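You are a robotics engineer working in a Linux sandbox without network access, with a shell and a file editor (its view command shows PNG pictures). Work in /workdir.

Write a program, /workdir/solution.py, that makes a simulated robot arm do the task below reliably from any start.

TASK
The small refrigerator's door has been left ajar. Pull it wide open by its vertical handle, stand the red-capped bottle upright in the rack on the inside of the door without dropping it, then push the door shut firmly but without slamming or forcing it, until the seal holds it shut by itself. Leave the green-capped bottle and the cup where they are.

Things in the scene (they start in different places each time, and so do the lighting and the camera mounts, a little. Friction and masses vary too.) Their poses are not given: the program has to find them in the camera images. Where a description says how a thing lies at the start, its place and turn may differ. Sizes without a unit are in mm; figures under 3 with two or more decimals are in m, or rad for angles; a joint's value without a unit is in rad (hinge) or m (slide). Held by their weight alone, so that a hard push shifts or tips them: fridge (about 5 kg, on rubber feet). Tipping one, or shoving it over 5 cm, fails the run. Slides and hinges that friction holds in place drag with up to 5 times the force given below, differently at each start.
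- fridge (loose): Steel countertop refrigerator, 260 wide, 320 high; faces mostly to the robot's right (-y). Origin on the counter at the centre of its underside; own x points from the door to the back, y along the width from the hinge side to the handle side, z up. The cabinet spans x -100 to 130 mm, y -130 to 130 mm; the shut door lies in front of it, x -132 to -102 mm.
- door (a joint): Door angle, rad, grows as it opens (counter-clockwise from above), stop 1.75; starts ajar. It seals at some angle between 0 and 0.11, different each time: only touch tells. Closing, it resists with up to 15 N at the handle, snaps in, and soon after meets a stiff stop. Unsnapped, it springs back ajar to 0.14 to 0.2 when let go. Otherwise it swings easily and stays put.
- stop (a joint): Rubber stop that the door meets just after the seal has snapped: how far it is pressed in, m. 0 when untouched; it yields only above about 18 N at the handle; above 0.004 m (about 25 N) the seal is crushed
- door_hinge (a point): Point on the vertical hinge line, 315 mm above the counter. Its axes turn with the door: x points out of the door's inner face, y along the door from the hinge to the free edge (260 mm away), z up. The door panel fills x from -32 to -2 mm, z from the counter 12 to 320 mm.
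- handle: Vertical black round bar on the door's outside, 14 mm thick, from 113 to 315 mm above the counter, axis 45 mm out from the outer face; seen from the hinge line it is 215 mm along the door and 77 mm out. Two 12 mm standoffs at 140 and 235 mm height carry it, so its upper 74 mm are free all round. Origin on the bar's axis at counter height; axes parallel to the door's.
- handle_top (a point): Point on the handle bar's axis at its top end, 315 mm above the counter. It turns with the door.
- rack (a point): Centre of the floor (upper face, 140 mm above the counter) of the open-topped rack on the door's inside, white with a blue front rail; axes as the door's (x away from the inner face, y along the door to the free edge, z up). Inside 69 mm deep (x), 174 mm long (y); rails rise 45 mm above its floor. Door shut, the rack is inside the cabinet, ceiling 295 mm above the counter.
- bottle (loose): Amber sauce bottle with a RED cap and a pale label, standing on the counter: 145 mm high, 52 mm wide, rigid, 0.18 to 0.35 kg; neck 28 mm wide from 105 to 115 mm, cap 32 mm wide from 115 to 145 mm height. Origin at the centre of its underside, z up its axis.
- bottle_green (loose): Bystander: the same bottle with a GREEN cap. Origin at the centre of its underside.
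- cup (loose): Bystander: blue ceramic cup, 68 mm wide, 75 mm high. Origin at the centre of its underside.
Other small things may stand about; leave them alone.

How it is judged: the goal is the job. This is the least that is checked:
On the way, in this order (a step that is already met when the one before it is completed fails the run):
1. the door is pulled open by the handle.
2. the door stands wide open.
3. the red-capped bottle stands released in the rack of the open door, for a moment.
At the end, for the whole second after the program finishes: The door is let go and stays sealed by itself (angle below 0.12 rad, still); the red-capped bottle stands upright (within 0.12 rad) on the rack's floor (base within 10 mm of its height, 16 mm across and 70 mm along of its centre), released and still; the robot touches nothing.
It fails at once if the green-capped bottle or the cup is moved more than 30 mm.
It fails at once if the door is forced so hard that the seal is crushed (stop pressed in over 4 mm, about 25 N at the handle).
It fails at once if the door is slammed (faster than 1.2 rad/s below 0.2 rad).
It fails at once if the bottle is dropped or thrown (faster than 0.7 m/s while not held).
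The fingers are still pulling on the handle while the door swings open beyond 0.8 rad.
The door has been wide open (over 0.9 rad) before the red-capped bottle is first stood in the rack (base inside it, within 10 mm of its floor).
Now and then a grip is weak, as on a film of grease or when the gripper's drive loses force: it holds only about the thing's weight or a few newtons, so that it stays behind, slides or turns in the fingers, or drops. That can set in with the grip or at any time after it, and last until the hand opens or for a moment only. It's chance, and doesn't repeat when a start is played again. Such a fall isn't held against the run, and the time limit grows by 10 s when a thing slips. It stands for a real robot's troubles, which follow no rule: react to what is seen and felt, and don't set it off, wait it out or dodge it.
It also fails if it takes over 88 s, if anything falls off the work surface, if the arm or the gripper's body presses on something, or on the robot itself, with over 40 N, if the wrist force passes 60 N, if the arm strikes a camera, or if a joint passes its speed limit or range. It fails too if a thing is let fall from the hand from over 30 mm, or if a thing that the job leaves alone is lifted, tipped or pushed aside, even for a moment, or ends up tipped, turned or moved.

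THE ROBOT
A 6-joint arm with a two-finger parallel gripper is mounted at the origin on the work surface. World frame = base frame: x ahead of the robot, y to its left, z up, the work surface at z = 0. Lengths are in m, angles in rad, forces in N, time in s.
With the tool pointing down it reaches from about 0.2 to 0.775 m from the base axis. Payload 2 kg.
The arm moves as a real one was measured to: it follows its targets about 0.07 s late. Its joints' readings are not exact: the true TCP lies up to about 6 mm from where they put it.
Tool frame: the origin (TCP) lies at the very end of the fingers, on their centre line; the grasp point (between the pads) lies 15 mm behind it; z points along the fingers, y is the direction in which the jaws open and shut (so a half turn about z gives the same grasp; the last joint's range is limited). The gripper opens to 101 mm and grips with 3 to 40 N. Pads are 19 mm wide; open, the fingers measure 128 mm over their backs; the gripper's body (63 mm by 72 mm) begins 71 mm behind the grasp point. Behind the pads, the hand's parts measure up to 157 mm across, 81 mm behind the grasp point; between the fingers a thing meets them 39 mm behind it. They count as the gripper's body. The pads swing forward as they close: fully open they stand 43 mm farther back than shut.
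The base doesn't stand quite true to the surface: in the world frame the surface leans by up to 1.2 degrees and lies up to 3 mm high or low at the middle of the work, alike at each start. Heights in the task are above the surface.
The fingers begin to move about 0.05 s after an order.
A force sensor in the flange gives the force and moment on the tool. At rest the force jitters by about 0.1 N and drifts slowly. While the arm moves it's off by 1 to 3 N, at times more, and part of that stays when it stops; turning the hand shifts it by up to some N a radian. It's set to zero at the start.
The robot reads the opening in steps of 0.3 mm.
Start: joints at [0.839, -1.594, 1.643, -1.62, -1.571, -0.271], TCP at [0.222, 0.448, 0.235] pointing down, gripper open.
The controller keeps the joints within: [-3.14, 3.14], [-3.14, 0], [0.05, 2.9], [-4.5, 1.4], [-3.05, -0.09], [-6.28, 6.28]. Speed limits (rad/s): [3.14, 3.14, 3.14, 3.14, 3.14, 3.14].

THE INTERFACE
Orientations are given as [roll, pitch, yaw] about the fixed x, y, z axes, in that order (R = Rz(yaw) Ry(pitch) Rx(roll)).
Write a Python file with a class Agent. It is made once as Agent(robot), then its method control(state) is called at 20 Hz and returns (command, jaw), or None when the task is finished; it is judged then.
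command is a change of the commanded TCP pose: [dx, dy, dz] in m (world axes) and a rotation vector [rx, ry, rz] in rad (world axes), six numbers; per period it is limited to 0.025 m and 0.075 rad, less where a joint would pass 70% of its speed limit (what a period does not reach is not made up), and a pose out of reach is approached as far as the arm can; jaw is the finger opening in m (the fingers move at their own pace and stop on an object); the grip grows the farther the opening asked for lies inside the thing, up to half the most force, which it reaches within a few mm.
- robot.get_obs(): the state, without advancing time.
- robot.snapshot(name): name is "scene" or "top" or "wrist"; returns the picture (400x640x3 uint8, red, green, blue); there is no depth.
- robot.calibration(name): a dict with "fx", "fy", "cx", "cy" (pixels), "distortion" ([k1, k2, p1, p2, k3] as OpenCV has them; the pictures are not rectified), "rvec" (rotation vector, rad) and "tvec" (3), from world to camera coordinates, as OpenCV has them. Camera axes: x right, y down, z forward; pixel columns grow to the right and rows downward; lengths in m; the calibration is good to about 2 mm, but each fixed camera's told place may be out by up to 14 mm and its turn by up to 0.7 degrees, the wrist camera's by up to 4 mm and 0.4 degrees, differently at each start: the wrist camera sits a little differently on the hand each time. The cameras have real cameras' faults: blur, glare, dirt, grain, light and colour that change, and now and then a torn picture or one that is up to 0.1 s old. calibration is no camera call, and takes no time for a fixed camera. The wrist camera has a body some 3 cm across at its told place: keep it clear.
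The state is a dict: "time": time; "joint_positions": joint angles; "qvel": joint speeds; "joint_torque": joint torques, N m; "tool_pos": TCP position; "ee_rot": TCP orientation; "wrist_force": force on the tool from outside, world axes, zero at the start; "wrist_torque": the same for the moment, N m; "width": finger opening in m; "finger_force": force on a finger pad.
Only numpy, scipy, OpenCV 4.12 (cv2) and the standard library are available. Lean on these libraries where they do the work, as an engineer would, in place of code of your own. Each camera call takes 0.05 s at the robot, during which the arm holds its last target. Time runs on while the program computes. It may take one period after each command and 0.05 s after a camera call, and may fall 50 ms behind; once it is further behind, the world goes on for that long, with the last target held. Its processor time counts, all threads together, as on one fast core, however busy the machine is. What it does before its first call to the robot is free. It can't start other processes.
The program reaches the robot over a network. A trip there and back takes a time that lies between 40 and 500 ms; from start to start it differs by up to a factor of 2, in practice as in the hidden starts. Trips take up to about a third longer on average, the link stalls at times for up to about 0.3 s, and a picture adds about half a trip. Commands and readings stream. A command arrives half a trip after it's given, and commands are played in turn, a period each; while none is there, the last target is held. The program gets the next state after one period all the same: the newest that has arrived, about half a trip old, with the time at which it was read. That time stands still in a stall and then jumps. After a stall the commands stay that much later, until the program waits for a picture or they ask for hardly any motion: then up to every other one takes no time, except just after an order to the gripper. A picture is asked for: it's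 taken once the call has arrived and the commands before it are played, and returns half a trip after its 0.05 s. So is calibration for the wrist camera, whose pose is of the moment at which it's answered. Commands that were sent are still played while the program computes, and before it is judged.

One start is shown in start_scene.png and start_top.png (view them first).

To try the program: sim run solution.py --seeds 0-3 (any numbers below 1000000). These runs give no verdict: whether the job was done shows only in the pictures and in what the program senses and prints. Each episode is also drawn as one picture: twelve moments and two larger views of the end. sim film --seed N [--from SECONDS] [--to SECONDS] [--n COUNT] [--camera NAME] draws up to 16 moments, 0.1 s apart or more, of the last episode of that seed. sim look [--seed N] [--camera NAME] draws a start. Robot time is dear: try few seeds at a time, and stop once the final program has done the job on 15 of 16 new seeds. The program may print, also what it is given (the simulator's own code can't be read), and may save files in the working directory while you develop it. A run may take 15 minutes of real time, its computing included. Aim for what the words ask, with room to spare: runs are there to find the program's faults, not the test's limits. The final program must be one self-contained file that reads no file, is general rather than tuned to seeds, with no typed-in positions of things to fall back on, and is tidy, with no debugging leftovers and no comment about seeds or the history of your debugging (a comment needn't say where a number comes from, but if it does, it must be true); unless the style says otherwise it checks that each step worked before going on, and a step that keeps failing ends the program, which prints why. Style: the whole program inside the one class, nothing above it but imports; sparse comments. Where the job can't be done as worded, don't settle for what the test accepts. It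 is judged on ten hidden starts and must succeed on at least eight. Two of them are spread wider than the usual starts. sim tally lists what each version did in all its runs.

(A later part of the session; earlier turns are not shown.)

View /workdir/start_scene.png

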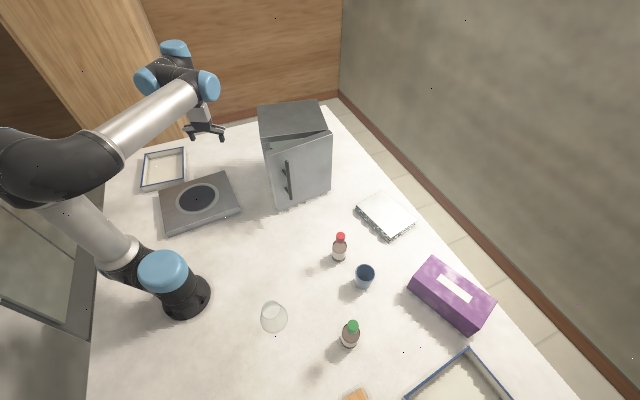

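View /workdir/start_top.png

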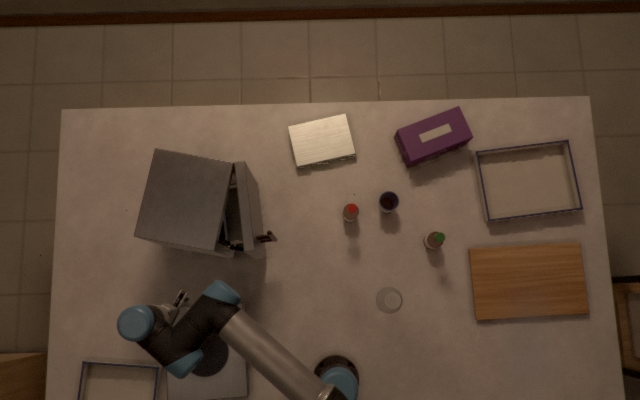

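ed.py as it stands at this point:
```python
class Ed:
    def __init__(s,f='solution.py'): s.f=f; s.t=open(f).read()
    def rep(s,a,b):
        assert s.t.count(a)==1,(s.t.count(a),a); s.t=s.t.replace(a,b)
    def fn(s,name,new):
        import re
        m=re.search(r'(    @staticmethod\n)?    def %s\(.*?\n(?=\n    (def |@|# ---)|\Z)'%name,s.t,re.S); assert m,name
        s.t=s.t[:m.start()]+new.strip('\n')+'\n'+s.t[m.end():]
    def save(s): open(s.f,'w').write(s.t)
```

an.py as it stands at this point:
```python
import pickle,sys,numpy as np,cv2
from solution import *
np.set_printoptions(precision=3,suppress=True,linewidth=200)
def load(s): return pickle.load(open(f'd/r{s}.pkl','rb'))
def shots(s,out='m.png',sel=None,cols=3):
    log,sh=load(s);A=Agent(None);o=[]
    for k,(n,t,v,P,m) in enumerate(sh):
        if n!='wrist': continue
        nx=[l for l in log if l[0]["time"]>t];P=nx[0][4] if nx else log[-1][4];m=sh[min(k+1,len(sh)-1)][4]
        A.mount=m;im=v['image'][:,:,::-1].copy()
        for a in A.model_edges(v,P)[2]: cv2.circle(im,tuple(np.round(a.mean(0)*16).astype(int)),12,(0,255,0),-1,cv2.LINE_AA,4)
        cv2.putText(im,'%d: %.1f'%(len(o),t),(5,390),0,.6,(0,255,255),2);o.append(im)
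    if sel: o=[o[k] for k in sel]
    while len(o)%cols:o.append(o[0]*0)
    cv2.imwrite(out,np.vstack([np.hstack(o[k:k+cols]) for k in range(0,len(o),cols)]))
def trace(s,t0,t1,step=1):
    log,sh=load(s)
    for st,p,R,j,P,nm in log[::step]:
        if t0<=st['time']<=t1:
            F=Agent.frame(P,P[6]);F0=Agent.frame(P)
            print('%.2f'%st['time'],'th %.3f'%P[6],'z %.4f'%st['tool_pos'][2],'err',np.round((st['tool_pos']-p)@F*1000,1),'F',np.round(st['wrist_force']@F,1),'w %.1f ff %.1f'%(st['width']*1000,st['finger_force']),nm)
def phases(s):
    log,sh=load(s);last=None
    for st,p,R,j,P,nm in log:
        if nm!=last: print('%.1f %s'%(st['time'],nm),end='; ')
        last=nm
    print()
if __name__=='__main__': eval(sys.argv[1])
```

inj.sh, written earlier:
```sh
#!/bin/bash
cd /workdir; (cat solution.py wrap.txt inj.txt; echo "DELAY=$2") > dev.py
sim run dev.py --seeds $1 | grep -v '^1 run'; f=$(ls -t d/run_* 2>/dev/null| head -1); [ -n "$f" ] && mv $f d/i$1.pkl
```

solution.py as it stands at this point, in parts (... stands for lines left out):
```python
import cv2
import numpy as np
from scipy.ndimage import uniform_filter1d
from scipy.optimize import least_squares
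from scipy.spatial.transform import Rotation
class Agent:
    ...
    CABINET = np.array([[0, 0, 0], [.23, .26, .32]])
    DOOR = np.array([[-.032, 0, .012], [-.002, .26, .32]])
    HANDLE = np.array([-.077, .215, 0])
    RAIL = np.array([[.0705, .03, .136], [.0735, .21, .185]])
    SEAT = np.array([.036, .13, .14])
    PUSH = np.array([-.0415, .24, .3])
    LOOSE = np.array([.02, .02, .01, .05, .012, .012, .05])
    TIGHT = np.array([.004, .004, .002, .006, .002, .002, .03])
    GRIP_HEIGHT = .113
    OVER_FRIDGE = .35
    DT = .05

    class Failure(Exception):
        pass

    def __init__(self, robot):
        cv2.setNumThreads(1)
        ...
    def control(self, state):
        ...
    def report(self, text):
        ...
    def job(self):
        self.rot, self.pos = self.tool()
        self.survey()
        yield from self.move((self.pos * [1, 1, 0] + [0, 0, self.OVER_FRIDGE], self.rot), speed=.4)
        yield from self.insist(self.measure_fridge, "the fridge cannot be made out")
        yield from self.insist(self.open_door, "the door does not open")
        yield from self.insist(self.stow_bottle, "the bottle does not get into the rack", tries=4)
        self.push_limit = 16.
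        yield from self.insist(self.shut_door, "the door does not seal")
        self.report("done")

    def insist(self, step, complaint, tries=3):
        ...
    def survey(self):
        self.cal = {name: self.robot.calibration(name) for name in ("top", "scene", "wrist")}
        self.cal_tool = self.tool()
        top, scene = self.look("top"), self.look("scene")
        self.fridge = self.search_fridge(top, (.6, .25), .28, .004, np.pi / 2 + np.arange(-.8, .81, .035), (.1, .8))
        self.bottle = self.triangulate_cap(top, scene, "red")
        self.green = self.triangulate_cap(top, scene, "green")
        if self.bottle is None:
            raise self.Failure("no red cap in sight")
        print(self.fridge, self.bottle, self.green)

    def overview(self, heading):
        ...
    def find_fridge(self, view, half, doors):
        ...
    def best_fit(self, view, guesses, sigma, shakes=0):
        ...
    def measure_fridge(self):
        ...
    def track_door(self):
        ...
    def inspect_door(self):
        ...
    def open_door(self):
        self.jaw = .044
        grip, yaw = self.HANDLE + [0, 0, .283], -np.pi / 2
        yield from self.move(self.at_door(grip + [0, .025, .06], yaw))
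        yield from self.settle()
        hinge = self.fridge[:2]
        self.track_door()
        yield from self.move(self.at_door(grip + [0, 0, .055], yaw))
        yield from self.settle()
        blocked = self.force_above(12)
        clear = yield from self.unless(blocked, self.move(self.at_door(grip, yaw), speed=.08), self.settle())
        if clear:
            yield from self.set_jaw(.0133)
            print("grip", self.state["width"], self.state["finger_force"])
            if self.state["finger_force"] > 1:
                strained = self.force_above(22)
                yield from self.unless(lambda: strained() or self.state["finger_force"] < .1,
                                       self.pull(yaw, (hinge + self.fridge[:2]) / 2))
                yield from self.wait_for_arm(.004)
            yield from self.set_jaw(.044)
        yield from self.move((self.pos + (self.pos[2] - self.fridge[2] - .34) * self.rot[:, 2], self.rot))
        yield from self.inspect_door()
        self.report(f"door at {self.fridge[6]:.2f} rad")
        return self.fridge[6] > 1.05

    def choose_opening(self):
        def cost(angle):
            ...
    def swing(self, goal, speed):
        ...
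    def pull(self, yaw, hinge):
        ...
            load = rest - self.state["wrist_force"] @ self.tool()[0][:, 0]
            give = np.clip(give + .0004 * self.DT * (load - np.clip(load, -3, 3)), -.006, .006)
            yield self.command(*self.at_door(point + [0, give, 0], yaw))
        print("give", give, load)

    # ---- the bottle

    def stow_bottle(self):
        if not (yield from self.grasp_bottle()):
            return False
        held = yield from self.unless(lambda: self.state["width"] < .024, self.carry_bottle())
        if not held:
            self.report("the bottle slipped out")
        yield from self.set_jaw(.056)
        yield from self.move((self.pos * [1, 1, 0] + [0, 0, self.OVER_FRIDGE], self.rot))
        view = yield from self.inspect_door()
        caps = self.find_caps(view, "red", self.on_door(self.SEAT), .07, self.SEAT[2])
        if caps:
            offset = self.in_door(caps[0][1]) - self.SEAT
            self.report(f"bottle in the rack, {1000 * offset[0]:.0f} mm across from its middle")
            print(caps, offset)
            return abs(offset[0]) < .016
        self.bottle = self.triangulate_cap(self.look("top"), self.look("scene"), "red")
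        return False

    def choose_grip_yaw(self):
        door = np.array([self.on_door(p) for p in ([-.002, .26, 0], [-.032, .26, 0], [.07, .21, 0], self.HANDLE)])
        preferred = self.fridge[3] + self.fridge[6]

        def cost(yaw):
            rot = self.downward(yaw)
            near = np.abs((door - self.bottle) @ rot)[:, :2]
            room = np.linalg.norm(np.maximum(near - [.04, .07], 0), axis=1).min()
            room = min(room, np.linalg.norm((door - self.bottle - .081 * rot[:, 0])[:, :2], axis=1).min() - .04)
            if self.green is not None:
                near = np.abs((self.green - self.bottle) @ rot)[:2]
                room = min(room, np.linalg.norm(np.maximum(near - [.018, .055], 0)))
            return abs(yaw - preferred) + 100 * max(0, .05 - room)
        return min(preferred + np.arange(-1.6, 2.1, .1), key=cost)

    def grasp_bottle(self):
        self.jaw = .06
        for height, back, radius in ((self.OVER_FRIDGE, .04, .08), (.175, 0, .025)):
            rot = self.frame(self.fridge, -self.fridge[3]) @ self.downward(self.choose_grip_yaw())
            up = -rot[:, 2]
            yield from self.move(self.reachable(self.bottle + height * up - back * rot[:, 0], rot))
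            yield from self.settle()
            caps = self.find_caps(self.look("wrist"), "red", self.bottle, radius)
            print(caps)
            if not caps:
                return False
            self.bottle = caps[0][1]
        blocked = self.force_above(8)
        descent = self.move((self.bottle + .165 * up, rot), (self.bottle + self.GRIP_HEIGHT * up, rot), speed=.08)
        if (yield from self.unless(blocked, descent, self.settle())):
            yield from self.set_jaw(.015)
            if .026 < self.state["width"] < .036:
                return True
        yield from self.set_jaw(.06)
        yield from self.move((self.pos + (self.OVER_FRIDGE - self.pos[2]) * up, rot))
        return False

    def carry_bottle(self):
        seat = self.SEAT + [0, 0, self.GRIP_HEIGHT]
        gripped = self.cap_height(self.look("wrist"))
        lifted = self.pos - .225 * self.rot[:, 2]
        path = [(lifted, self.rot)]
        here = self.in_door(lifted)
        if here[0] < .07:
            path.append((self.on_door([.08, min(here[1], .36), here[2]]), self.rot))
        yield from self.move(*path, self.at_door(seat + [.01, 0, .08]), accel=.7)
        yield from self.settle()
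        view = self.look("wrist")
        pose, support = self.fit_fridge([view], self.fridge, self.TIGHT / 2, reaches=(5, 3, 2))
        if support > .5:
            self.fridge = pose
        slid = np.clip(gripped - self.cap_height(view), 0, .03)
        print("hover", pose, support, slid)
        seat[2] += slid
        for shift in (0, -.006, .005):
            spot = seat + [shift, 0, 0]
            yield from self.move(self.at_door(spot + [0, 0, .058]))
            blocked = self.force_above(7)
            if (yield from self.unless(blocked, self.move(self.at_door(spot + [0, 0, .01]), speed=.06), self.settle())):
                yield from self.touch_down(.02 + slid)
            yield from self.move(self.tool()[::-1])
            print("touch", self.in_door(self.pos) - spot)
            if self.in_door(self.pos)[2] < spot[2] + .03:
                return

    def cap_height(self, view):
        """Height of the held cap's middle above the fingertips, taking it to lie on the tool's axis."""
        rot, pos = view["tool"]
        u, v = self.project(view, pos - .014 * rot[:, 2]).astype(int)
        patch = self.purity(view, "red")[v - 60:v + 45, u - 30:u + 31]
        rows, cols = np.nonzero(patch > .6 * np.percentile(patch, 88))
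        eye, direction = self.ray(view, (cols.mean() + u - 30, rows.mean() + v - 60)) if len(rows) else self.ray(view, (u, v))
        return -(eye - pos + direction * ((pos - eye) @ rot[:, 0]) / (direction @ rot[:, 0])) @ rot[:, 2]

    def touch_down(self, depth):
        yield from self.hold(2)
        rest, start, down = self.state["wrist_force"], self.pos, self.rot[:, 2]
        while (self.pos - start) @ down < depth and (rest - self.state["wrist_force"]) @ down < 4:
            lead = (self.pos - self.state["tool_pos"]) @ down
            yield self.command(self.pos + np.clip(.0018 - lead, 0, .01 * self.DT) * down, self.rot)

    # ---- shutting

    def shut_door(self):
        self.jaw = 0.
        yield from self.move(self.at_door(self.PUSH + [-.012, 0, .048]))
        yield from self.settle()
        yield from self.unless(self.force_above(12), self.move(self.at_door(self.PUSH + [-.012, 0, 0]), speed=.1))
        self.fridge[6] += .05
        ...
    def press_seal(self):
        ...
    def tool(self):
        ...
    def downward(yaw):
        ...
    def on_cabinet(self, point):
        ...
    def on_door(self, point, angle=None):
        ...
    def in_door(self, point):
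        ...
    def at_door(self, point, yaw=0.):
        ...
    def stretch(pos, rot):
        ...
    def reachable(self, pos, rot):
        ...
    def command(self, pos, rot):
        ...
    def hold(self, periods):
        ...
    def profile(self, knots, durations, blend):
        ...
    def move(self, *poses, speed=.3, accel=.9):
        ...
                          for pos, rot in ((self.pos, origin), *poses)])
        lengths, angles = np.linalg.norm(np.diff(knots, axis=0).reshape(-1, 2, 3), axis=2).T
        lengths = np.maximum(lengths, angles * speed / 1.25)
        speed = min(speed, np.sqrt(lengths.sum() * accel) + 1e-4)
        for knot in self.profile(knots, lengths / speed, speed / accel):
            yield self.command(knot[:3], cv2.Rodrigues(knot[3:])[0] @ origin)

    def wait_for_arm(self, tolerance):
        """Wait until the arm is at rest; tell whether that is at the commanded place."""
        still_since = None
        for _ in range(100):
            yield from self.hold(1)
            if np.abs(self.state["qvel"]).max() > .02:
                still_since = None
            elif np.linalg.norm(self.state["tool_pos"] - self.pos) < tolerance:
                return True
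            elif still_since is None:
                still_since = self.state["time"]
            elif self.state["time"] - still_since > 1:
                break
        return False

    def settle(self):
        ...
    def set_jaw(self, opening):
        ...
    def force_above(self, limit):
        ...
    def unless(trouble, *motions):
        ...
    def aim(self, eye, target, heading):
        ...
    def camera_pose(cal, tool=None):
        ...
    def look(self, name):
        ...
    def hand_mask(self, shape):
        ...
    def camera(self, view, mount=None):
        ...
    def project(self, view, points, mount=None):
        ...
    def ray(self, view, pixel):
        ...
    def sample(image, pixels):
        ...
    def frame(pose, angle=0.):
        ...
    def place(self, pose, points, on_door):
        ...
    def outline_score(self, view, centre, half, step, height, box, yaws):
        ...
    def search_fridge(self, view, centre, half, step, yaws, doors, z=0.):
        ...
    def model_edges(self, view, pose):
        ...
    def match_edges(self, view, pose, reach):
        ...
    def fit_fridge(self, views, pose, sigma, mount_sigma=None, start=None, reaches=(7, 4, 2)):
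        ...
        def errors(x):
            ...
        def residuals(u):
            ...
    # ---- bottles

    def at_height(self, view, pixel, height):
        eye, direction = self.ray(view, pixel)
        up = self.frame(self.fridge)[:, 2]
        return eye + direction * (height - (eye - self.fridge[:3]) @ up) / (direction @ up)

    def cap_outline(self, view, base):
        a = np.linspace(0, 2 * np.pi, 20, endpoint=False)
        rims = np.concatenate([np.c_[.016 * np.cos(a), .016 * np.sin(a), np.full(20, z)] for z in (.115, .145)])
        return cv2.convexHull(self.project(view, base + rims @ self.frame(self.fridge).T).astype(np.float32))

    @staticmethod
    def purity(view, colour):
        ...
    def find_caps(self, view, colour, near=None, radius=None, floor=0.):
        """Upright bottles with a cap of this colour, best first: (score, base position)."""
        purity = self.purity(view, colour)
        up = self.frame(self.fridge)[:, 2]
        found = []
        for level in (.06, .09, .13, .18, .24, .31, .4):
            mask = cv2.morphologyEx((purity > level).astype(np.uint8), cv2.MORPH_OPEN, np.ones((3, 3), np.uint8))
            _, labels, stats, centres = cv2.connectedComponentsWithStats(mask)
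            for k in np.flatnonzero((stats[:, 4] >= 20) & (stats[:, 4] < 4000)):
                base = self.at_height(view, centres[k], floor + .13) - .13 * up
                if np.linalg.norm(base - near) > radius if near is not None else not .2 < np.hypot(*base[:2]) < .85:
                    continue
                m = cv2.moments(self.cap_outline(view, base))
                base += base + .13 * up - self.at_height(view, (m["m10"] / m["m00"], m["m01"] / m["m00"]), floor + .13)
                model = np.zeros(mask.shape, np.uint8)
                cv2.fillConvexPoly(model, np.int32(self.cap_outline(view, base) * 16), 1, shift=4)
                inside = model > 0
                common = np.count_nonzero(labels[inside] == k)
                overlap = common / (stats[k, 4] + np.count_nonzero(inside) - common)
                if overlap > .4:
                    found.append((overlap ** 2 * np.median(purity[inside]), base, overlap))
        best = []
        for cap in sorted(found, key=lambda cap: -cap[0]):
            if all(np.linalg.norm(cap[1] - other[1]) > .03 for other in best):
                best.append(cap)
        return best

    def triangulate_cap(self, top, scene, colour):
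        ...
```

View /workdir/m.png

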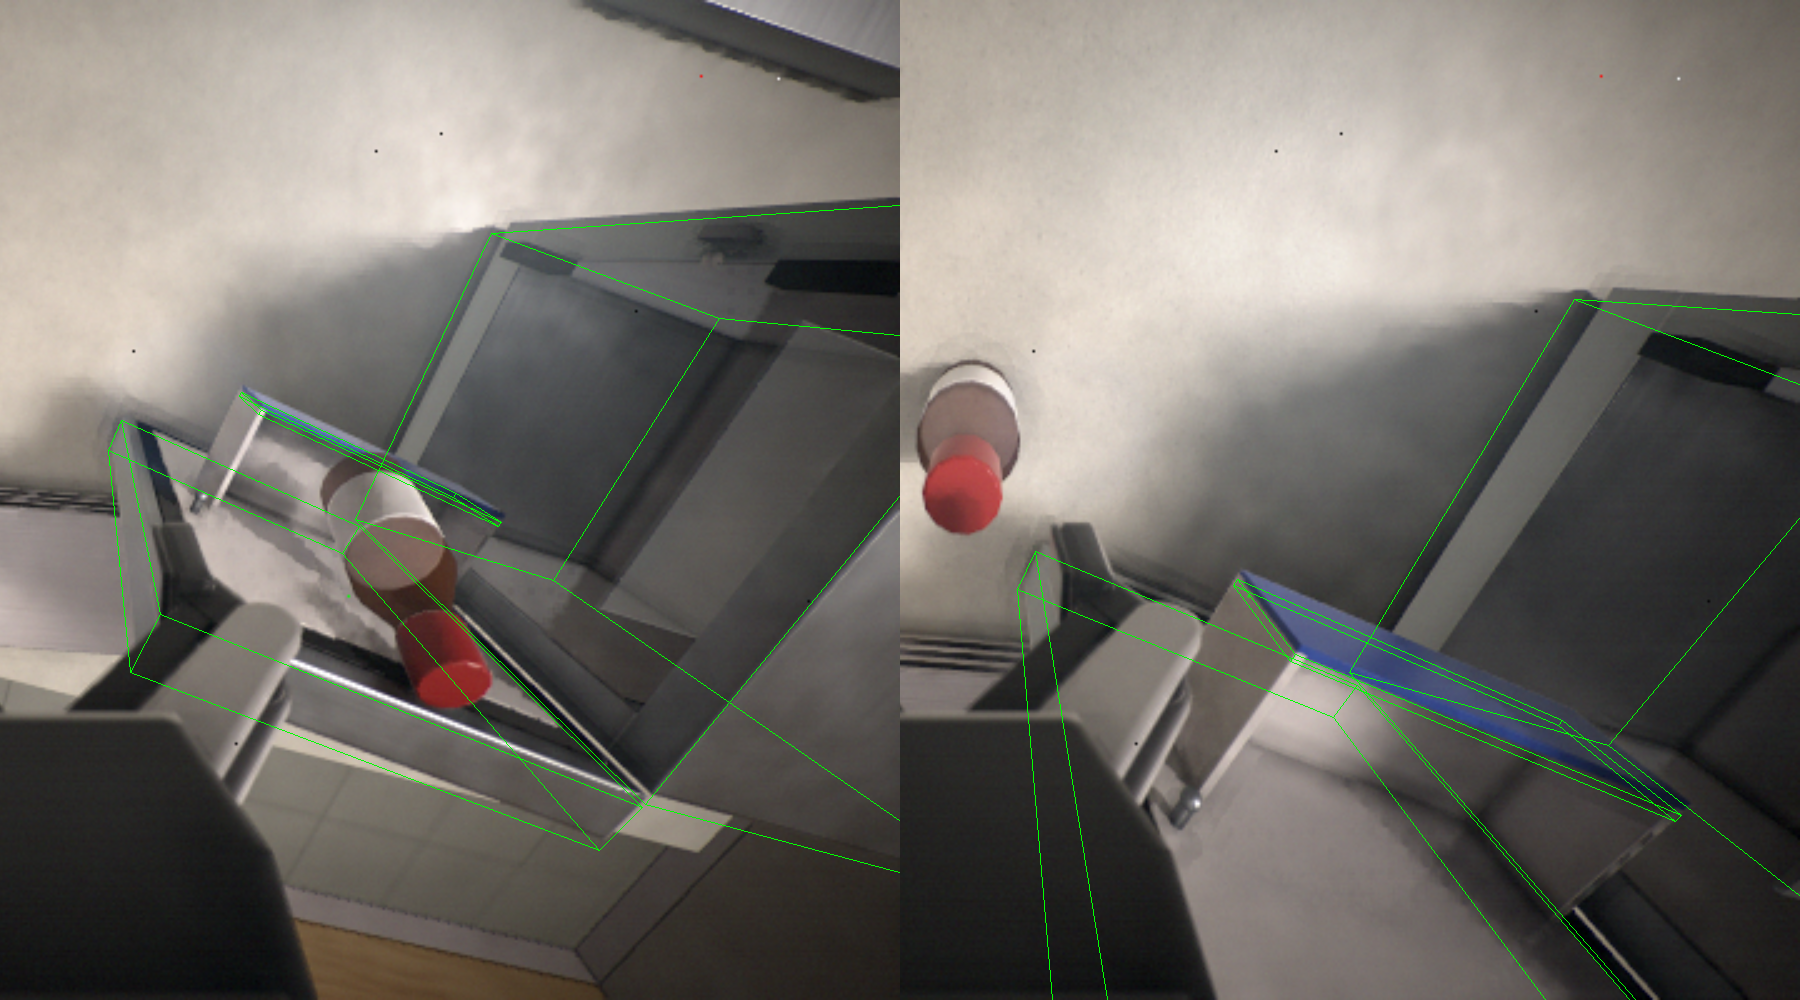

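```bash
cd /workdir; python3 - <<'E'
from ed import *
e=Ed()
e.rep("    GRIP_HEIGHT = .113\n","    GRIP_HEIGHT = .113\n    CAP_STANDING, CAP_LYING, CAP_IN_RACK = .13, .026, .27\n")
e.rep("""        self.bottle = self.triangulate_cap(top, scene, "red")
        self.green = self.triangulate_cap(top, scene, "green")
""","""        self.bottle = self.triangulate_cap([top, scene], "red", self.CAP_STANDING)[1]
        self.green = self.triangulate_cap([top, scene], "green", self.CAP_STANDING)[1]
        self.fallen = False
""")
e.fn('stow_bottle','''
    def stow_bottle(self):
        if self.fallen:
            yield from self.stand_bottle_up()
        if not self.fallen and (yield from self.grasp_bottle()):
            if not (yield from self.unless(lambda: self.state["width"] < .024, self.carry_bottle())):
                self.report("the bottle slipped out")
            yield from self.set_jaw(.056)
        yield from self.rise()
        view = yield from self.inspect_door()
        for _, foot in self.find_caps(view, "red", self.CAP_IN_RACK, self.on_door(self.SEAT * [1, 1, 0]), .09)[:1]:
            across, along, _ = self.in_door(foot) - self.SEAT
            self.report(f"cap seen {1000 * across:.0f} mm across and {1000 * along:.0f} mm along from its place in the rack")
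            if abs(across) < .015 and abs(along) < .06:
                return True
        views = [view, self.look("top"), self.look("scene")]
        standing, lying = (self.triangulate_cap(views, "red", h) for h in (self.CAP_STANDING, self.CAP_LYING))
        print(standing, lying)
        self.fallen = lying[0] > standing[0]
        self.bottle = (lying if self.fallen else standing)[1]
        if self.bottle is None:
            raise self.Failure("the bottle is neither on the counter nor standing in the rack")
        return False

    def find_fallen_bottle(self):
        """The cap's middle and the direction from base to cap, once the bottle has stopped rolling."""
        up = self.frame(self.fridge)[:, 2]
        for _ in range(6):
            yield from self.move(self.reachable(self.bottle + self.OVER_FRIDGE * up - .05 * self.rot[:, 0], self.rot))
            yield from self.settle()
            view = self.look("wrist")
            caps = self.find_caps(view, "red", self.CAP_LYING, self.bottle, .15)
            if not caps:
                break
            moved, self.bottle = np.linalg.norm(caps[0][1] - self.bottle), caps[0][1]
            print("fallen", caps, moved)
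            if moved < .004:
                cap = self.bottle + self.CAP_LYING * up
                return cap, self.bottle_axis(view, cap)
        return None, None

    def stand_bottle_up(self):
        """Take the fallen bottle by its cap and tip it upright over the rim of its base."""
        self.jaw = .056
        cap, axis = yield from self.find_fallen_bottle()
        if cap is None:
            return
        self.report("standing the fallen bottle up")
        up = self.frame(self.fridge)[:, 2]
        side, rim = np.cross(axis, up), cap - .13 * axis - .026 * up

        def arc(lean, swivel):
            grip = cv2.Rodrigues(-lean * side)[0] @ np.c_[-axis, -side, -up]
            turns = [(u, cv2.Rodrigues(u * u * swivel * up)[0] @ cv2.Rodrigues(u * np.pi / 2 * side)[0])
                     for u in np.linspace(0, 1, 9)]
            return [(rim + turn @ (cap - rim + .012 * grip[:, 2]) + .006 * u * up, turn @ grip) for u, turn in turns]

        def room(path):
            return min(self.clearance(*pose) for pose in path + [(path[0][0] + .15 * up, path[0][1])])

        options = [(lean, swivel) for lean in (.8, .6, .4, .2, 0) for swivel in (0, .6, -.6, 1.2, -1.2) if lean > .3 or swivel]
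        path = max((arc(*option) for option in options), key=lambda path: min(room(path), .03))
        print("room", room(path))
        if room(path) < 0:
            raise self.Failure("the fallen bottle lies where the hand cannot get at it")
        (start, grip), (end, last) = path[0], path[-1]
        yield from self.move(self.reachable(self.pos, self.downward(2.)))
        yield from self.move((start + (self.OVER_FRIDGE - .02) * up, grip))
        yield from self.move((start + .05 * up, grip))
        yield from self.settle()
        if (yield from self.unless(self.force_above(8), self.move((start, grip), speed=.05), self.settle())):
            yield from self.set_jaw(.015)
            if (yield from self.unless(lambda: self.state["width"] < .024, self.move(*path[1:], speed=.2),
                                       self.settle(), self.touch_down(.015))):
                self.fallen = False
                self.bottle = end - .012 * last[:, 2] - .136 * up
            yield from self.set_jaw(.06)
        yield from self.rise()
        yield from self.move(self.reachable(self.pos, self.downward(2.)))

    def clearance(self, pos, rot):
        """Rough distance from the hand, its camera and the wrist to the fridge, the green bottle and the counter."""
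        balls = np.array([[0, 0, -.01, .015], [0, .03, -.05, .02], [0, -.03, -.05, .02], [0, 0, -.1, .05],
                          [0, 0, -.17, .05], [0, 0, -.25, .06], [0, 0, -.33, .1], [.081, .013, -.174, .02]])
        centres, gaps = pos + balls[:, :3] @ rot.T, []
        rack = np.array([[-.085, 0, .012], [.075, .26, .185]])
        for box, angle in ((self.CABINET, 0.), (self.DOOR, self.fridge[6]), (rack, self.fridge[6])):
            local = (centres - self.fridge[:3]) @ self.frame(self.fridge, angle)
            gaps.append(np.linalg.norm(local - np.clip(local, *box), axis=1) - balls[:, 3])
        if self.green is not None:
            gaps.append(np.hypot(np.linalg.norm((centres - self.green)[:, :2], axis=1),
                                 np.maximum(centres[:, 2] - .12, 0)) - .035 - balls[:, 3])
        return min(np.min(gaps), np.min((centres[:, 2] - balls[:, 3])[3:]) - .02, .02 - self.stretch(pos, rot))
''')
e.rep('''"red", self.bottle, radius)''','''"red", self.CAP_STANDING, self.bottle, radius)''')
e.rep("""        yield from self.set_jaw(.06)
        yield from self.move((self.pos + (self.OVER_FRIDGE - self.pos[2]) * up, rot))
        return False""","""        yield from self.set_jaw(.06)
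        return False""")
e.rep("self.at_door(seat + [.01, 0, .08])","self.at_door(seat + [.002, 0, .08])")
e.rep("spot + [0, 0, .01])","spot + [0, 0, .012])")
e.rep("self.touch_down(.02 + slid)","self.touch_down(.024 + slid)")
e.rep("            yield from self.move(self.tool()[::-1])\n","            else:\n                yield from self.move((self.tool()[1], self.rot))\n")
e.fn('touch_down','''
    def touch_down(self, depth):
        """Creep down until the load is borne, never commanding far ahead of the last position read."""
        yield from self.hold(2)
        rest, start, down = self.state["wrist_force"], self.pos, -self.frame(self.fridge)[:, 2]
        while (self.pos - start) @ down < depth and (rest - self.state["wrist_force"]) @ down < 4:
            lead = (self.pos - self.state["tool_pos"]) @ down
            yield self.command(self.pos + np.clip(.0018 - lead, 0, .01 * self.DT) * down, self.rot)
        yield from self.move((self.tool()[1], self.rot))
''')
e.rep("""        yield from self.move((self.pos * [1, 1, 0] + [0, 0, self.OVER_FRIDGE], self.rot), speed=.4)
""","        yield from self.rise()\n")
e.rep("    def wait_for_arm(","""    def rise(self):
        up = self.frame(self.fridge)[:, 2]
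        gain = self.OVER_FRIDGE - (self.pos - self.fridge[:3]) @ up
        if gain > 0:
            yield from self.move(self.reachable(self.pos + gain * up, self.rot))

    def wait_for_arm(""")
e.rep("""        yield from self.move((self.pos + (self.pos[2] - self.fridge[2] - .34) * self.rot[:, 2], self.rot))
""","        yield from self.rise()\n")
e.rep("OVER_FRIDGE = .35","OVER_FRIDGE = .345")
e.fn('cap_outline','''
    def cap_outline(self, view, centre):
        a = np.linspace(0, 2 * np.pi, 20, endpoint=False)
        rims = np.concatenate([np.c_[.016 * np.cos(a), .016 * np.sin(a), np.full(20, z)] for z in (-.015, .015)])
        return cv2.convexHull(self.project(view, centre + rims @ self.frame(self.fridge).T).astype(np.float32))
''')
e.fn('find_caps','''
    def find_caps(self, view, colour, height, near=None, radius=None):
        """Caps of this colour whose size fits this height, best first: (score, point on the counter beneath)."""
        purity, lift = self.purity(view, colour), height * self.frame(self.fridge)[:, 2]
        found = []
        for level in (.06, .09, .13, .18, .24, .31, .4):
            mask = cv2.morphologyEx((purity > level).astype(np.uint8), cv2.MORPH_OPEN, np.ones((3, 3), np.uint8))
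            _, labels, stats, centres = cv2.connectedComponentsWithStats(mask)
            for k in np.flatnonzero((stats[:, 4] >= 20) & (stats[:, 4] < 4000)):
                cap = self.at_height(view, centres[k], height)
                if np.linalg.norm(cap - lift - near) > radius if near is not None else not .2 < np.hypot(*cap[:2]) < .85:
                    continue
                m = cv2.moments(self.cap_outline(view, cap))
                cap = 2 * cap - self.at_height(view, (m["m10"] / m["m00"], m["m01"] / m["m00"]), height)
                model = np.zeros(mask.shape, np.uint8)
                inside = cv2.fillConvexPoly(model, np.int32(self.cap_outline(view, cap) * 16), 1, shift=4) > 0
                common = np.count_nonzero(labels[inside] == k)
                overlap = common / (stats[k, 4] + np.count_nonzero(inside) - common)
                if overlap > .45:
                    found.append((overlap ** 2 * np.median(purity[inside]), cap - lift))
        best = []
        for cap in sorted(found, key=lambda cap: -cap[0]):
            if all(np.linalg.norm(cap[1] - other[1]) > .03 for other in best):
                best.append(cap)
        return best
''')
e.fn('triangulate_cap','''
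    def triangulate_cap(self, views, colour, height):
        """The cap at this height that the views agree on most: (score, point on the counter beneath)."""
        sightings = [self.find_caps(view, colour, height) for view in views]
        best = (0, None)
        for _, point in sum(sightings, []):
            votes = [max(((score * np.exp(-np.sum((other - point) ** 2) / .05 ** 2), other) for score, other in caps),
                         key=lambda vote: vote[0]) for caps in sightings if caps]
            weights, points = zip(*votes)
            if sum(weights) > best[0]:
                best = sum(weights), np.average(points, axis=0, weights=weights)
        return best

    def bottle_axis(self, view, cap):
        """Direction from base to cap of a lying bottle: the one that lays its amber parts on amber."""
        r, g, b = cv2.split(cv2.GaussianBlur(view["image"].astype(np.float32), (0, 0), 1))
        amber = (r - (g + b) / 2) / (r + g + b + 30)
        level, angles = self.frame(self.fridge), np.arange(0, 2 * np.pi, .03)
        axes = np.c_[np.cos(angles), np.sin(angles), 0 * angles] @ level.T
        sides = np.cross(axes, level[:, 2])

        def mean_over(offsets, rise):
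            along, across = np.meshgrid([.03, .036, .042, .048, .12, .126], offsets)
            points = cap - along.reshape(-1, 1, 1) * axes + across.reshape(-1, 1, 1) * sides + rise * level[:, 2]
            return self.sample(amber, self.project(view, points)).mean(0)

        score = mean_over(np.linspace(-.022, .022, 9), .01) - mean_over([-.038, -.032, .032, .038], 0)
        return axes[uniform_filter1d(score, 5, mode="wrap").argmax()]
''')
e.save()
E
./inj.sh 9 1.1; ./inj.sh 10 1.6
```

```text
seed 9: ran (68.12 s, 1.68 s of it while the program computed)
  peaks (forces smoothed over 0.04 s; joint_speed as a share of its limit): {'wrist_N': 13.69, 'joint_speed': 0.56}
  printed:
    [0.68   0.318  0.     1.5758 0.     0.     0.28  ] [ 0.5707 -0.0096 -0.    ] [ 0.56   -0.1907  0.    ]
    [ 0.6671  0.3132 -0.0043  1.5865 -0.0022 -0.0043  0.3105] 0.7231102804337044
      5.1 s  fridge at [0.664 0.311], door at 0.31 rad, edge support 0.72
    [ 0.6642  0.3105 -0.0041  1.5838 -0.0076 -0.0064  0.3114] [-0.0003 -0.0016 -0.      0.0038 -0.001   0.0006]
    track [ 0.6577  0.3112 -0.0034  1.5845 -0.009  -0.0066  0.3149] 0.7674094053782577
    grip 0.013717 5.195597782731056
    give 0.0003081637518488762 0.7462317390454545
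    track [ 0.6596  0.3068 -0.0016  1.5843 -0.009  -0.0061  1.4607] 0.8180201982335691
     15.4 s  door at 1.46 rad
    [(np.float64(0.2639731266932199), array([ 0.5646, -0.0197,  0.0008]))]
    [(np.float64(0.2237139974963469), array([ 0.563 , -0.0183,  0.0008]))]
    trouble
     21.5 s  the bottle slipped out
    track [ 0.6591  0.3063 -0.0006  1.5831 -0.0093 -0.0059  1.4616] 0.8233322249930243
    (np.float64(0.11990567065640706), array([ 0.3978, -0.0659,  0.0013])) (np.float64(0.23557880117023722), array([ 0.4035, -0.0657,  0.0013]))
    fallen [(np.float64(0.17872589434433142), array([ 0.3871, -0.0749,  0.0013]))] 0.018774088141726285
    fallen [(np.float64(0.1800590344947647), array([ 0.3867, -0.0747,  0.0013]))] 0.00045595480455683793
     26.4 s  standing the fallen bottle up
    room 0.025906710587811743
    short [-0.0056  0.0014 -0.004 ]
    [(np.float64(0.2801531107565943), array([ 0.5229, -0.0355,  0.0017]))]
    [(np.float64(0.2271170003971091), array([ 0.5226, -0.0339,  0.0017]))]
    hover [ 0.6582  0.3076 -0.0005  1.5825 -0.0095 -0.0058  1.4604] 0.7857142857142857 0.005715784881965568
    touch [ 0.      0.     -0.0026]
    track [ 0.6593  0.306  -0.0006  1.5834 -0.0095 -0.0058  1.4613] 0.769928493998412
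     52.6 s  cap seen 2 mm across and -1 mm along from its place in the rack
    seal 8.4106533174326 1.1266591174590475 5.9415076662299935 0.04429946382406579
     66.3 s  snap felt, door at 0.070 rad, edge support 0.81
    [ 0.6641  0.3078 -0.0026  1.581  -0.017  -0.0076  0.0699]
     66.3 s  done
seed 9 drawn, picture: /workdir/pics/film_20_9.png
seed 10: ran (73.48 s, 1.48 s of it while the program computed)
  peaks (forces smoothed over 0.04 s; joint_speed as a share of its limit): {'wrist_N': 11.24, 'joint_speed': 0.69}
  printed:
    [0.648  0.314  0.     1.4358 0.     0.     0.21  ] [ 0.5601 -0.2479 -0.    ] [ 0.431 -0.317 -0.   ]
    [ 0.6374  0.3024 -0.0091  1.4155 -0.0017 -0.0006  0.258 ] 0.9582560440433595
      5.2 s  fridge at [0.64  0.304], door at 0.26 rad, edge support 0.91
    [ 0.6401  0.3042 -0.0085  1.4146 -0.0028 -0.0012  0.2581] [ 0.0018  0.0018  0.0003 -0.0013  0.0016 -0.0001]
    track [ 0.6335  0.3059 -0.008   1.4167 -0.0036 -0.0013  0.2527] 0.8436852927531516
    grip 0.013717 5.810966044664383
    give 0.003318952802335761 4.547848673067956
    track [ 0.6362  0.3018 -0.0075  1.4163 -0.0038 -0.0018  1.4031] 0.8190565778605796
     15.9 s  door at 1.40 rad
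    [(np.float64(0.30508939731867674), array([ 0.5578, -0.26  , -0.0055]))]
    [(np.float64(0.3702857573130732), array([ 0.5594, -0.2589, -0.0055]))]
    trouble
     22.8 s  the bottle slipped out
    track [ 0.6364  0.3013 -0.0065  1.4172 -0.0043 -0.0024  1.3998] 0.7866891321044067
    (np.float64(0.10666102263132578), array([ 0.699 , -0.0168, -0.005 ])) (np.float64(0.15183645276276922), array([ 0.7417, -0.0157, -0.0049]))
    fallen [(np.float64(0.2560818660736084), array([ 0.7354, -0.0274, -0.0049]))] 0.013268219250703268
    fallen [(np.float64(0.2442115756983137), array([ 0.7373, -0.0302, -0.0049]))] 0.0033245506999478136
     27.3 s  standing the fallen bottle up
    room 0.030813368208979158
    short [-0.0407  0.0001 -0.0307]
    short [-0.0005  0.0005 -0.0012]
    [(np.float64(0.3224794408743202), array([ 0.6519, -0.164 , -0.0045]))]
    [(np.float64(0.37032322498413595), array([ 0.6524, -0.1623, -0.0045]))]
    hover [ 0.6363  0.3022 -0.0058  1.4167 -0.0046 -0.0023  1.4021] 0.6423110063658163 0.00041738644437367897
    touch [ 0.0001 -0.     -0.0034]
    track [ 0.6362  0.301  -0.0062  1.4165 -0.005  -0.0032  1.4006] 0.7989210820238581
     57.0 s  cap seen 1 mm across and -1 mm along from its place in the rack
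    seal 8.080464308657128 0.043057960459324994 4.245379931938026 -0.0004166666666683889
     71.9 s  snap felt, door at 0.021 rad, edge support 0.83
    [ 0.6399  0.3036 -0.0074  1.4157 -0.0038 -0.0014  0.0209]
     71.9 s  done
seed 10 drawn, picture: /workdir/pics/film_21_10.png
```

```bash
cd /workdir; sim film --seed 10 --from 21.5 --to 44 --n 16 --camera scene; cp d/i10.pkl d/r10.pkl;cp d/i9.pkl d/r9.pkl; python3 an.py "shots(10,sel=[7,8,9,10,11,12]),phases(10)"; python3 an.py "trace(10,30,42,5)" | cut -c1-130; ls -t pics | head -2
```

View /workdir/m.png

```text
picture: /workdir/pics/part_1_10.png
0.0 rise/move; 1.3 insist/measure_fridge/overview/aim/move; 2.5 insist/measure_fridge/overview/aim/settle/wait_for_arm/hold; 2.8 insist/measure_fridge/overview/aim/move; 4.6 insist/measure_fridge/overview/aim/settle/wait_for_arm/hold; 4.8 insist/open_door/move; 6.4 insist/open_door/settle/wait_for_arm/hold; 6.7 insist/open_door/move; 7.2 insist/open_door/settle/wait_for_arm/hold; 7.4 insist/open_door/unless; 8.3 insist/open_door/set_jaw/hold; 8.8 insist/open_door/unless; 12.5 insist/open_door/wait_for_arm/hold; 12.8 insist/open_door/set_jaw/hold; 13.3 insist/open_door/rise/move; 13.8 insist/open_door/inspect_door/move; 15.4 insist/open_door/inspect_door/settle/wait_for_arm/hold; 15.7 insist/stow_bottle/grasp_bottle/move; 17.6 insist/stow_bottle/grasp_bottle/settle/wait_for_arm/hold; 17.8 insist/stow_bottle/grasp_bottle/move; 18.9 insist/stow_bottle/grasp_bottle/settle/wait_for_arm/hold; 19.0 insist/stow_bottle/grasp_bottle/unless; 20.2 insist/stow_bottle/grasp_bottle/set_jaw/hold; 20.6 insist/stow_bottle/unless; 22.8 insist/stow_bottle/set_jaw/hold; 23.4 insist/stow_bottle/rise/move; 23.5 insist/stow_bottle/inspect_door/move; 24.5 insist/stow_bottle/inspect_door/settle/wait_for_arm/hold; 24.7 insist/stow_bottle/stand_bottle_up/find_fallen_bottle/move; 26.3 insist/stow_bottle/stand_bottle_up/find_fallen_bottle/settle/wait_for_arm/hold; 26.7 insist/stow_bottle/stand_bottle_up/find_fallen_bottle/move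; 27.1 insist/stow_bottle/stand_bottle_up/find_fallen_bottle/settle/wait_for_arm/hold; 27.2 insist/stow_bottle/stand_bottle_up/move; 31.6 insist/stow_bottle/stand_bottle_up/settle/wait_for_arm/hold; 33.0 insist/stow_bottle/stand_bottle_up/settle/move; 33.6 insist/stow_bottle/stand_bottle_up/settle/wait_for_arm/hold; 34.9 insist/stow_bottle/stand_bottle_up/unless; 37.3 insist/stow_bottle/stand_bottle_up/set_jaw/hold; 37.8 insist/stow_bottle/stand_bottle_up/unless; 40.2 insist/stow_bottle/stand_bottle_up/set_jaw/hold; 40.7 insist/stow_bottle/stand_bottle_up/rise/move; 41.7 insist/stow_bottle/stand_bottle_up/move; 44.2 insist/stow_bottle/grasp_bottle/move; 45.2 insist/stow_bottle/grasp_bottle/settle/wait_for_arm/hold; 45.4 insist/stow_bottle/grasp_bottle/move; 46.5 insist/stow_bottle/grasp_bottle/settle/wait_for_arm/hold; 46.6 insist/stow_bottle/grasp_bottle/unless; 47.8 insist/stow_bottle/grasp_bottle/set_jaw/hold; 48.3 insist/stow_bottle/unless; 55.0 insist/stow_bottle/set_jaw/hold; 55.4 insist/stow_bottle/rise/move; 56.1 insist/stow_bottle/inspect_door/move; 56.7 insist/stow_bottle/inspect_door/settle/wait_for_arm/hold; 56.9 insist/shut_door/move; 57.8 insist/shut_door/settle/wait_for_arm/hold; 58.0 insist/shut_door/unless; 61.8 insist/shut_door/wait_for_arm/hold; 62.0 insist/shut_door/press_seal/hold; 62.2 insist/shut_door/press_seal; 68.9 insist/shut_door/move; 69.6 insist/shut_door/overview/aim/move; 71.4 insist/shut_door/overview/aim/settle/wait_for_arm/hold; 71.8 ; 
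30.06 th 1.400 z 0.3044 err [ 38.4  13.5 -30.9] F [-4.7  2.2  0.2] w 56.1 ff 0.0 insist/stow_bottle/stand_bottle_up/move
30.31 th 1.400 z 0.3036 err [ 39.1  13.3 -31.4] F [-5.3  1.   0.6] w 56.1 ff 0.0 insist/stow_bottle/stand_bottle_up/move
30.55 th 1.400 z 0.3033 err [39.4 12.4  0.4] F [-5.   0.8 -0.7] w 56.1 ff 0.0 insist/stow_bottle/stand_bottle_up/move
30.81 th 1.400 z 0.2904 err [38.9 12.4 60.4] F [-5.4  0.9  2.1] w 56.1 ff 0.0 insist/stow_bottle/stand_bottle_up/move
31.06 th 1.400 z 0.2293 err [39.1 12.4 74.3] F [-4.7  0.6 -0.3] w 56.1 ff 0.0 insist/stow_bottle/stand_bottle_up/move
31.31 th 1.400 z 0.1540 err [39.2 12.4 69. ] F [-4.9  0.2  0.3] w 56.1 ff 0.0 insist/stow_bottle/stand_bottle_up/move
31.56 th 1.400 z 0.0792 err [39.3 12.4 19.2] F [-3.9  1.9 -0.7] w 56.1 ff 0.0 insist/stow_bottle/stand_bottle_up/move
31.79 th 1.400 z 0.0335 err [ 39.7  12.5 -26.5] F [-5.6  1.2 -1. ] w 56.1 ff 0.0 insist/stow_bottle/stand_bottle_up/settle/wait_fo
32.06 th 1.400 z 0.0294 err [ 38.7  12.8 -30.6] F [-4.5  1.6  9.7] w 56.1 ff 3.7 insist/stow_bottle/stand_bottle_up/settle/wait_fo
32.31 th 1.400 z 0.0294 err [ 38.7  12.8 -30.6] F [-4.6  1.7  9.9] w 56.1 ff 3.7 insist/stow_bottle/stand_bottle_up/settle/wait_fo
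32.55 th 1.400 z 0.0294 err [ 38.7  12.8 -30.6] F [-4.6  1.5  9.7] w 56.1 ff 3.7 insist/stow_bottle/stand_bottle_up/settle/wait_fo
32.80 th 1.400 z 0.0294 err [ 38.7  12.8 -30.6] F [-4.7  1.5  9.8] w 56.1 ff 3.7 insist/stow_bottle/stand_bottle_up/settle/wait_fo
33.06 th 1.400 z 0.0294 err [ 3.8  1.3 -3. ] F [-4.5  1.7  9.8] w 56.1 ff 3.7 insist/stow_bottle/stand_bottle_up/settle/move
33.30 th 1.400 z 0.0341 err [ 16.1   4.9 -13.3] F [-4.1  0.5 -0.4] w 56.1 ff 0.1 insist/stow_bottle/stand_bottle_up/settle/move
33.55 th 1.400 z 0.0492 err [ 12.7   3.7 -10.7] F [-4.7  1.5 -0.8] w 56.1 ff 0.0 insist/stow_bottle/stand_bottle_up/settle/move
33.81 th 1.400 z 0.0588 err [ 0.6 -0.4 -1.3] F [-4.6  1.3 -0.3] w 56.1 ff 0.0 insist/stow_bottle/stand_bottle_up/settle/wait_for_a
34.06 th 1.400 z 0.0589 err [ 0.6 -0.3 -1.2] F [-4.8  1.5 -0.1] w 56.1 ff 0.0 insist/stow_bottle/stand_bottle_up/settle/wait_for_a
34.30 th 1.400 z 0.0589 err [ 0.6 -0.3 -1.2] F [-4.6  1.6 -0.1] w 56.1 ff 0.0 insist/stow_bottle/stand_bottle_up/settle/wait_for_a
34.56 th 1.400 z 0.0589 err [ 0.6 -0.3 -1.2] F [-4.8  1.5 -0.2] w 56.1 ff 0.0 insist/stow_bottle/stand_bottle_up/settle/wait_for_a
34.81 th 1.400 z 0.0589 err [ 0.6 -0.3 -1.2] F [-4.7  1.4 -0.2] w 56.1 ff 0.0 insist/stow_bottle/stand_bottle_up/settle/wait_for_a
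35.06 th 1.400 z 0.0583 err [ 0.5 -0.3  8.2] F [-4.6  1.6  0.5] w 56.1 ff 0.0 insist/stow_bottle/stand_bottle_up/unless
35.31 th 1.400 z 0.0461 err [ 0.6 -0.3  8.5] F [-4.3  1.4  0.5] w 56.1 ff 0.0 insist/stow_bottle/stand_bottle_up/unless
35.55 th 1.400 z 0.0340 err [ 0.6 -0.3  8.9] F [-4.9  0.9  0.6] w 56.1 ff 0.0 insist/stow_bottle/stand_bottle_up/unless
35.81 th 1.400 z 0.0211 err [ 0.6 -0.3  8.5] F [-5.3  0.5  0.3] w 56.1 ff 0.0 insist/stow_bottle/stand_bottle_up/unless
36.06 th 1.400 z 0.0093 err [ 0.7 -0.3 -0.8] F [-5.1  1.  -0.4] w 56.1 ff 0.0 insist/stow_bottle/stand_bottle_up/unless
36.31 th 1.400 z 0.0089 err [ 0.6 -0.3 -1.2] F [-4.7  0.9  1. ] w 56.1 ff 0.0 insist/stow_bottle/stand_bottle_up/unless
36.56 th 1.400 z 0.0089 err [ 0.6 -0.3 -1.2] F [-4.6  0.9  1. ] w 56.1 ff 0.0 insist/stow_bottle/stand_bottle_up/unless
36.81 th 1.400 z 0.0089 err [ 0.6 -0.3 -1.2] F [-4.8  0.8  0.8] w 56.1 ff 0.0 insist/stow_bottle/stand_bottle_up/unless
37.06 th 1.400 z 0.0089 err [ 0.6 -0.3 -1.2] F [-4.5  1.   1.1] w 56.1 ff 0.0 insist/stow_bottle/stand_bottle_up/unless
37.31 th 1.400 z 0.0092 err [ 0.5 -0.2 -0.9] F [-4.3  0.6  0.6] w 56.1 ff 0.0 insist/stow_bottle/stand_bottle_up/unless
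37.56 th 1.400 z 0.0101 err [-0. -0.  0.] F [-4.7  0.8  0. ] w 48.8 ff 0.0 insist/stow_bottle/stand_bottle_up/set_jaw/hold
37.81 th 1.400 z 0.0102 err [-0.2 -0.3 -1.5] F [-4.1  0.4  1. ] w 30.9 ff 19.8 insist/stow_bottle/stand_bottle_up/unless
38.02 th 1.400 z 0.0125 err [ -4.2  -7.1 -28.7] F [-5.1 -0.7 -3.6] w 30.9 ff 19.6 insist/stow_bottle/stand_bottle_up/unless
38.31 th 1.400 z 0.0451 err [-10.3 -15.1 -30.3] F [-5.  -0.5 -2.5] w 30.9 ff 19.7 insist/stow_bottle/stand_bottle_up/unless
38.56 th 1.400 z 0.0788 err [-11.9 -21.8 -23. ] F [-5.3 -0.5 -1.7] w 30.9 ff 19.5 insist/stow_bottle/stand_bottle_up/unless
38.81 th 1.400 z 0.1039 err [ -8.3 -26.8 -14.7] F [-4.6 -0.9 -1.5] w 30.9 ff 19.5 insist/stow_bottle/stand_bottle_up/unless
39.06 th 1.400 z 0.1194 err [ -0.9 -28.2  -6.4] F [-3.9 -1.2 -2. ] w 30.9 ff 19.5 insist/stow_bottle/stand_bottle_up/unless
39.30 th 1.400 z 0.1258 err [  3.2 -18.   -0.9] F [-4.1 -2.5 -2.6] w 30.9 ff 19.6 insist/stow_bottle/stand_bottle_up/unless
39.56 th 1.400 z 0.1254 err [-0.1  0.1 -1.4] F [-5.3 -1.7 -1.9] w 30.9 ff 19.6 insist/stow_bottle/stand_bottle_up/unless
39.80 th 1.400 z 0.1264 err [0.  0.  0.6] F [-4.  -2.4 -1.7] w 30.9 ff 19.6 insist/stow_bottle/stand_bottle_up/unless
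40.06 th 1.400 z 0.1247 err [0.1 0.  1.5] F [-4.3 -2.2 -1.7] w 30.9 ff 19.6 insist/stow_bottle/stand_bottle_up/unless
40.30 th 1.400 z 0.1243 err [ 0. -0.  0.] F [-4.7 -2.5  1.7] w 33.2 ff 0.0 insist/stow_bottle/stand_bottle_up/set_jaw/hold
40.56 th 1.400 z 0.1243 err [-0. -0. -0.] F [-4.6 -2.5  1.5] w 60.0 ff 0.0 insist/stow_bottle/stand_bottle_up/set_jaw/hold
40.79 th 1.400 z 0.1249 err [  0.1  -0.1 -20.8] F [-4.4 -2.5  1. ] w 60.0 ff 0.0 insist/stow_bottle/stand_bottle_up/rise/move
41.05 th 1.400 z 0.1601 err [  0.1  -0.1 -54.2] F [-3.5 -2.6  0.8] w 60.0 ff 0.0 insist/stow_bottle/stand_bottle_up/rise/move
41.31 th 1.400 z 0.2361 err [ -0.1  -0.  -53.2] F [-4.  -2.   0.8] w 60.0 ff 0.0 insist/stow_bottle/stand_bottle_up/rise/move
41.56 th 1.400 z 0.3083 err [ -0.2   0.  -28.3] F [-4.8 -2.6  1.7] w 60.0 ff 0.0 insist/stow_bottle/stand_bottle_up/rise/move
41.79 th 1.400 z 0.3394 err [-0.1  0.  -1. ] F [-4.6 -2.6  1.9] w 60.0 ff 0.0 insist/stow_bottle/stand_bottle_up/move
part_1_10.png
film_21_10.png
```

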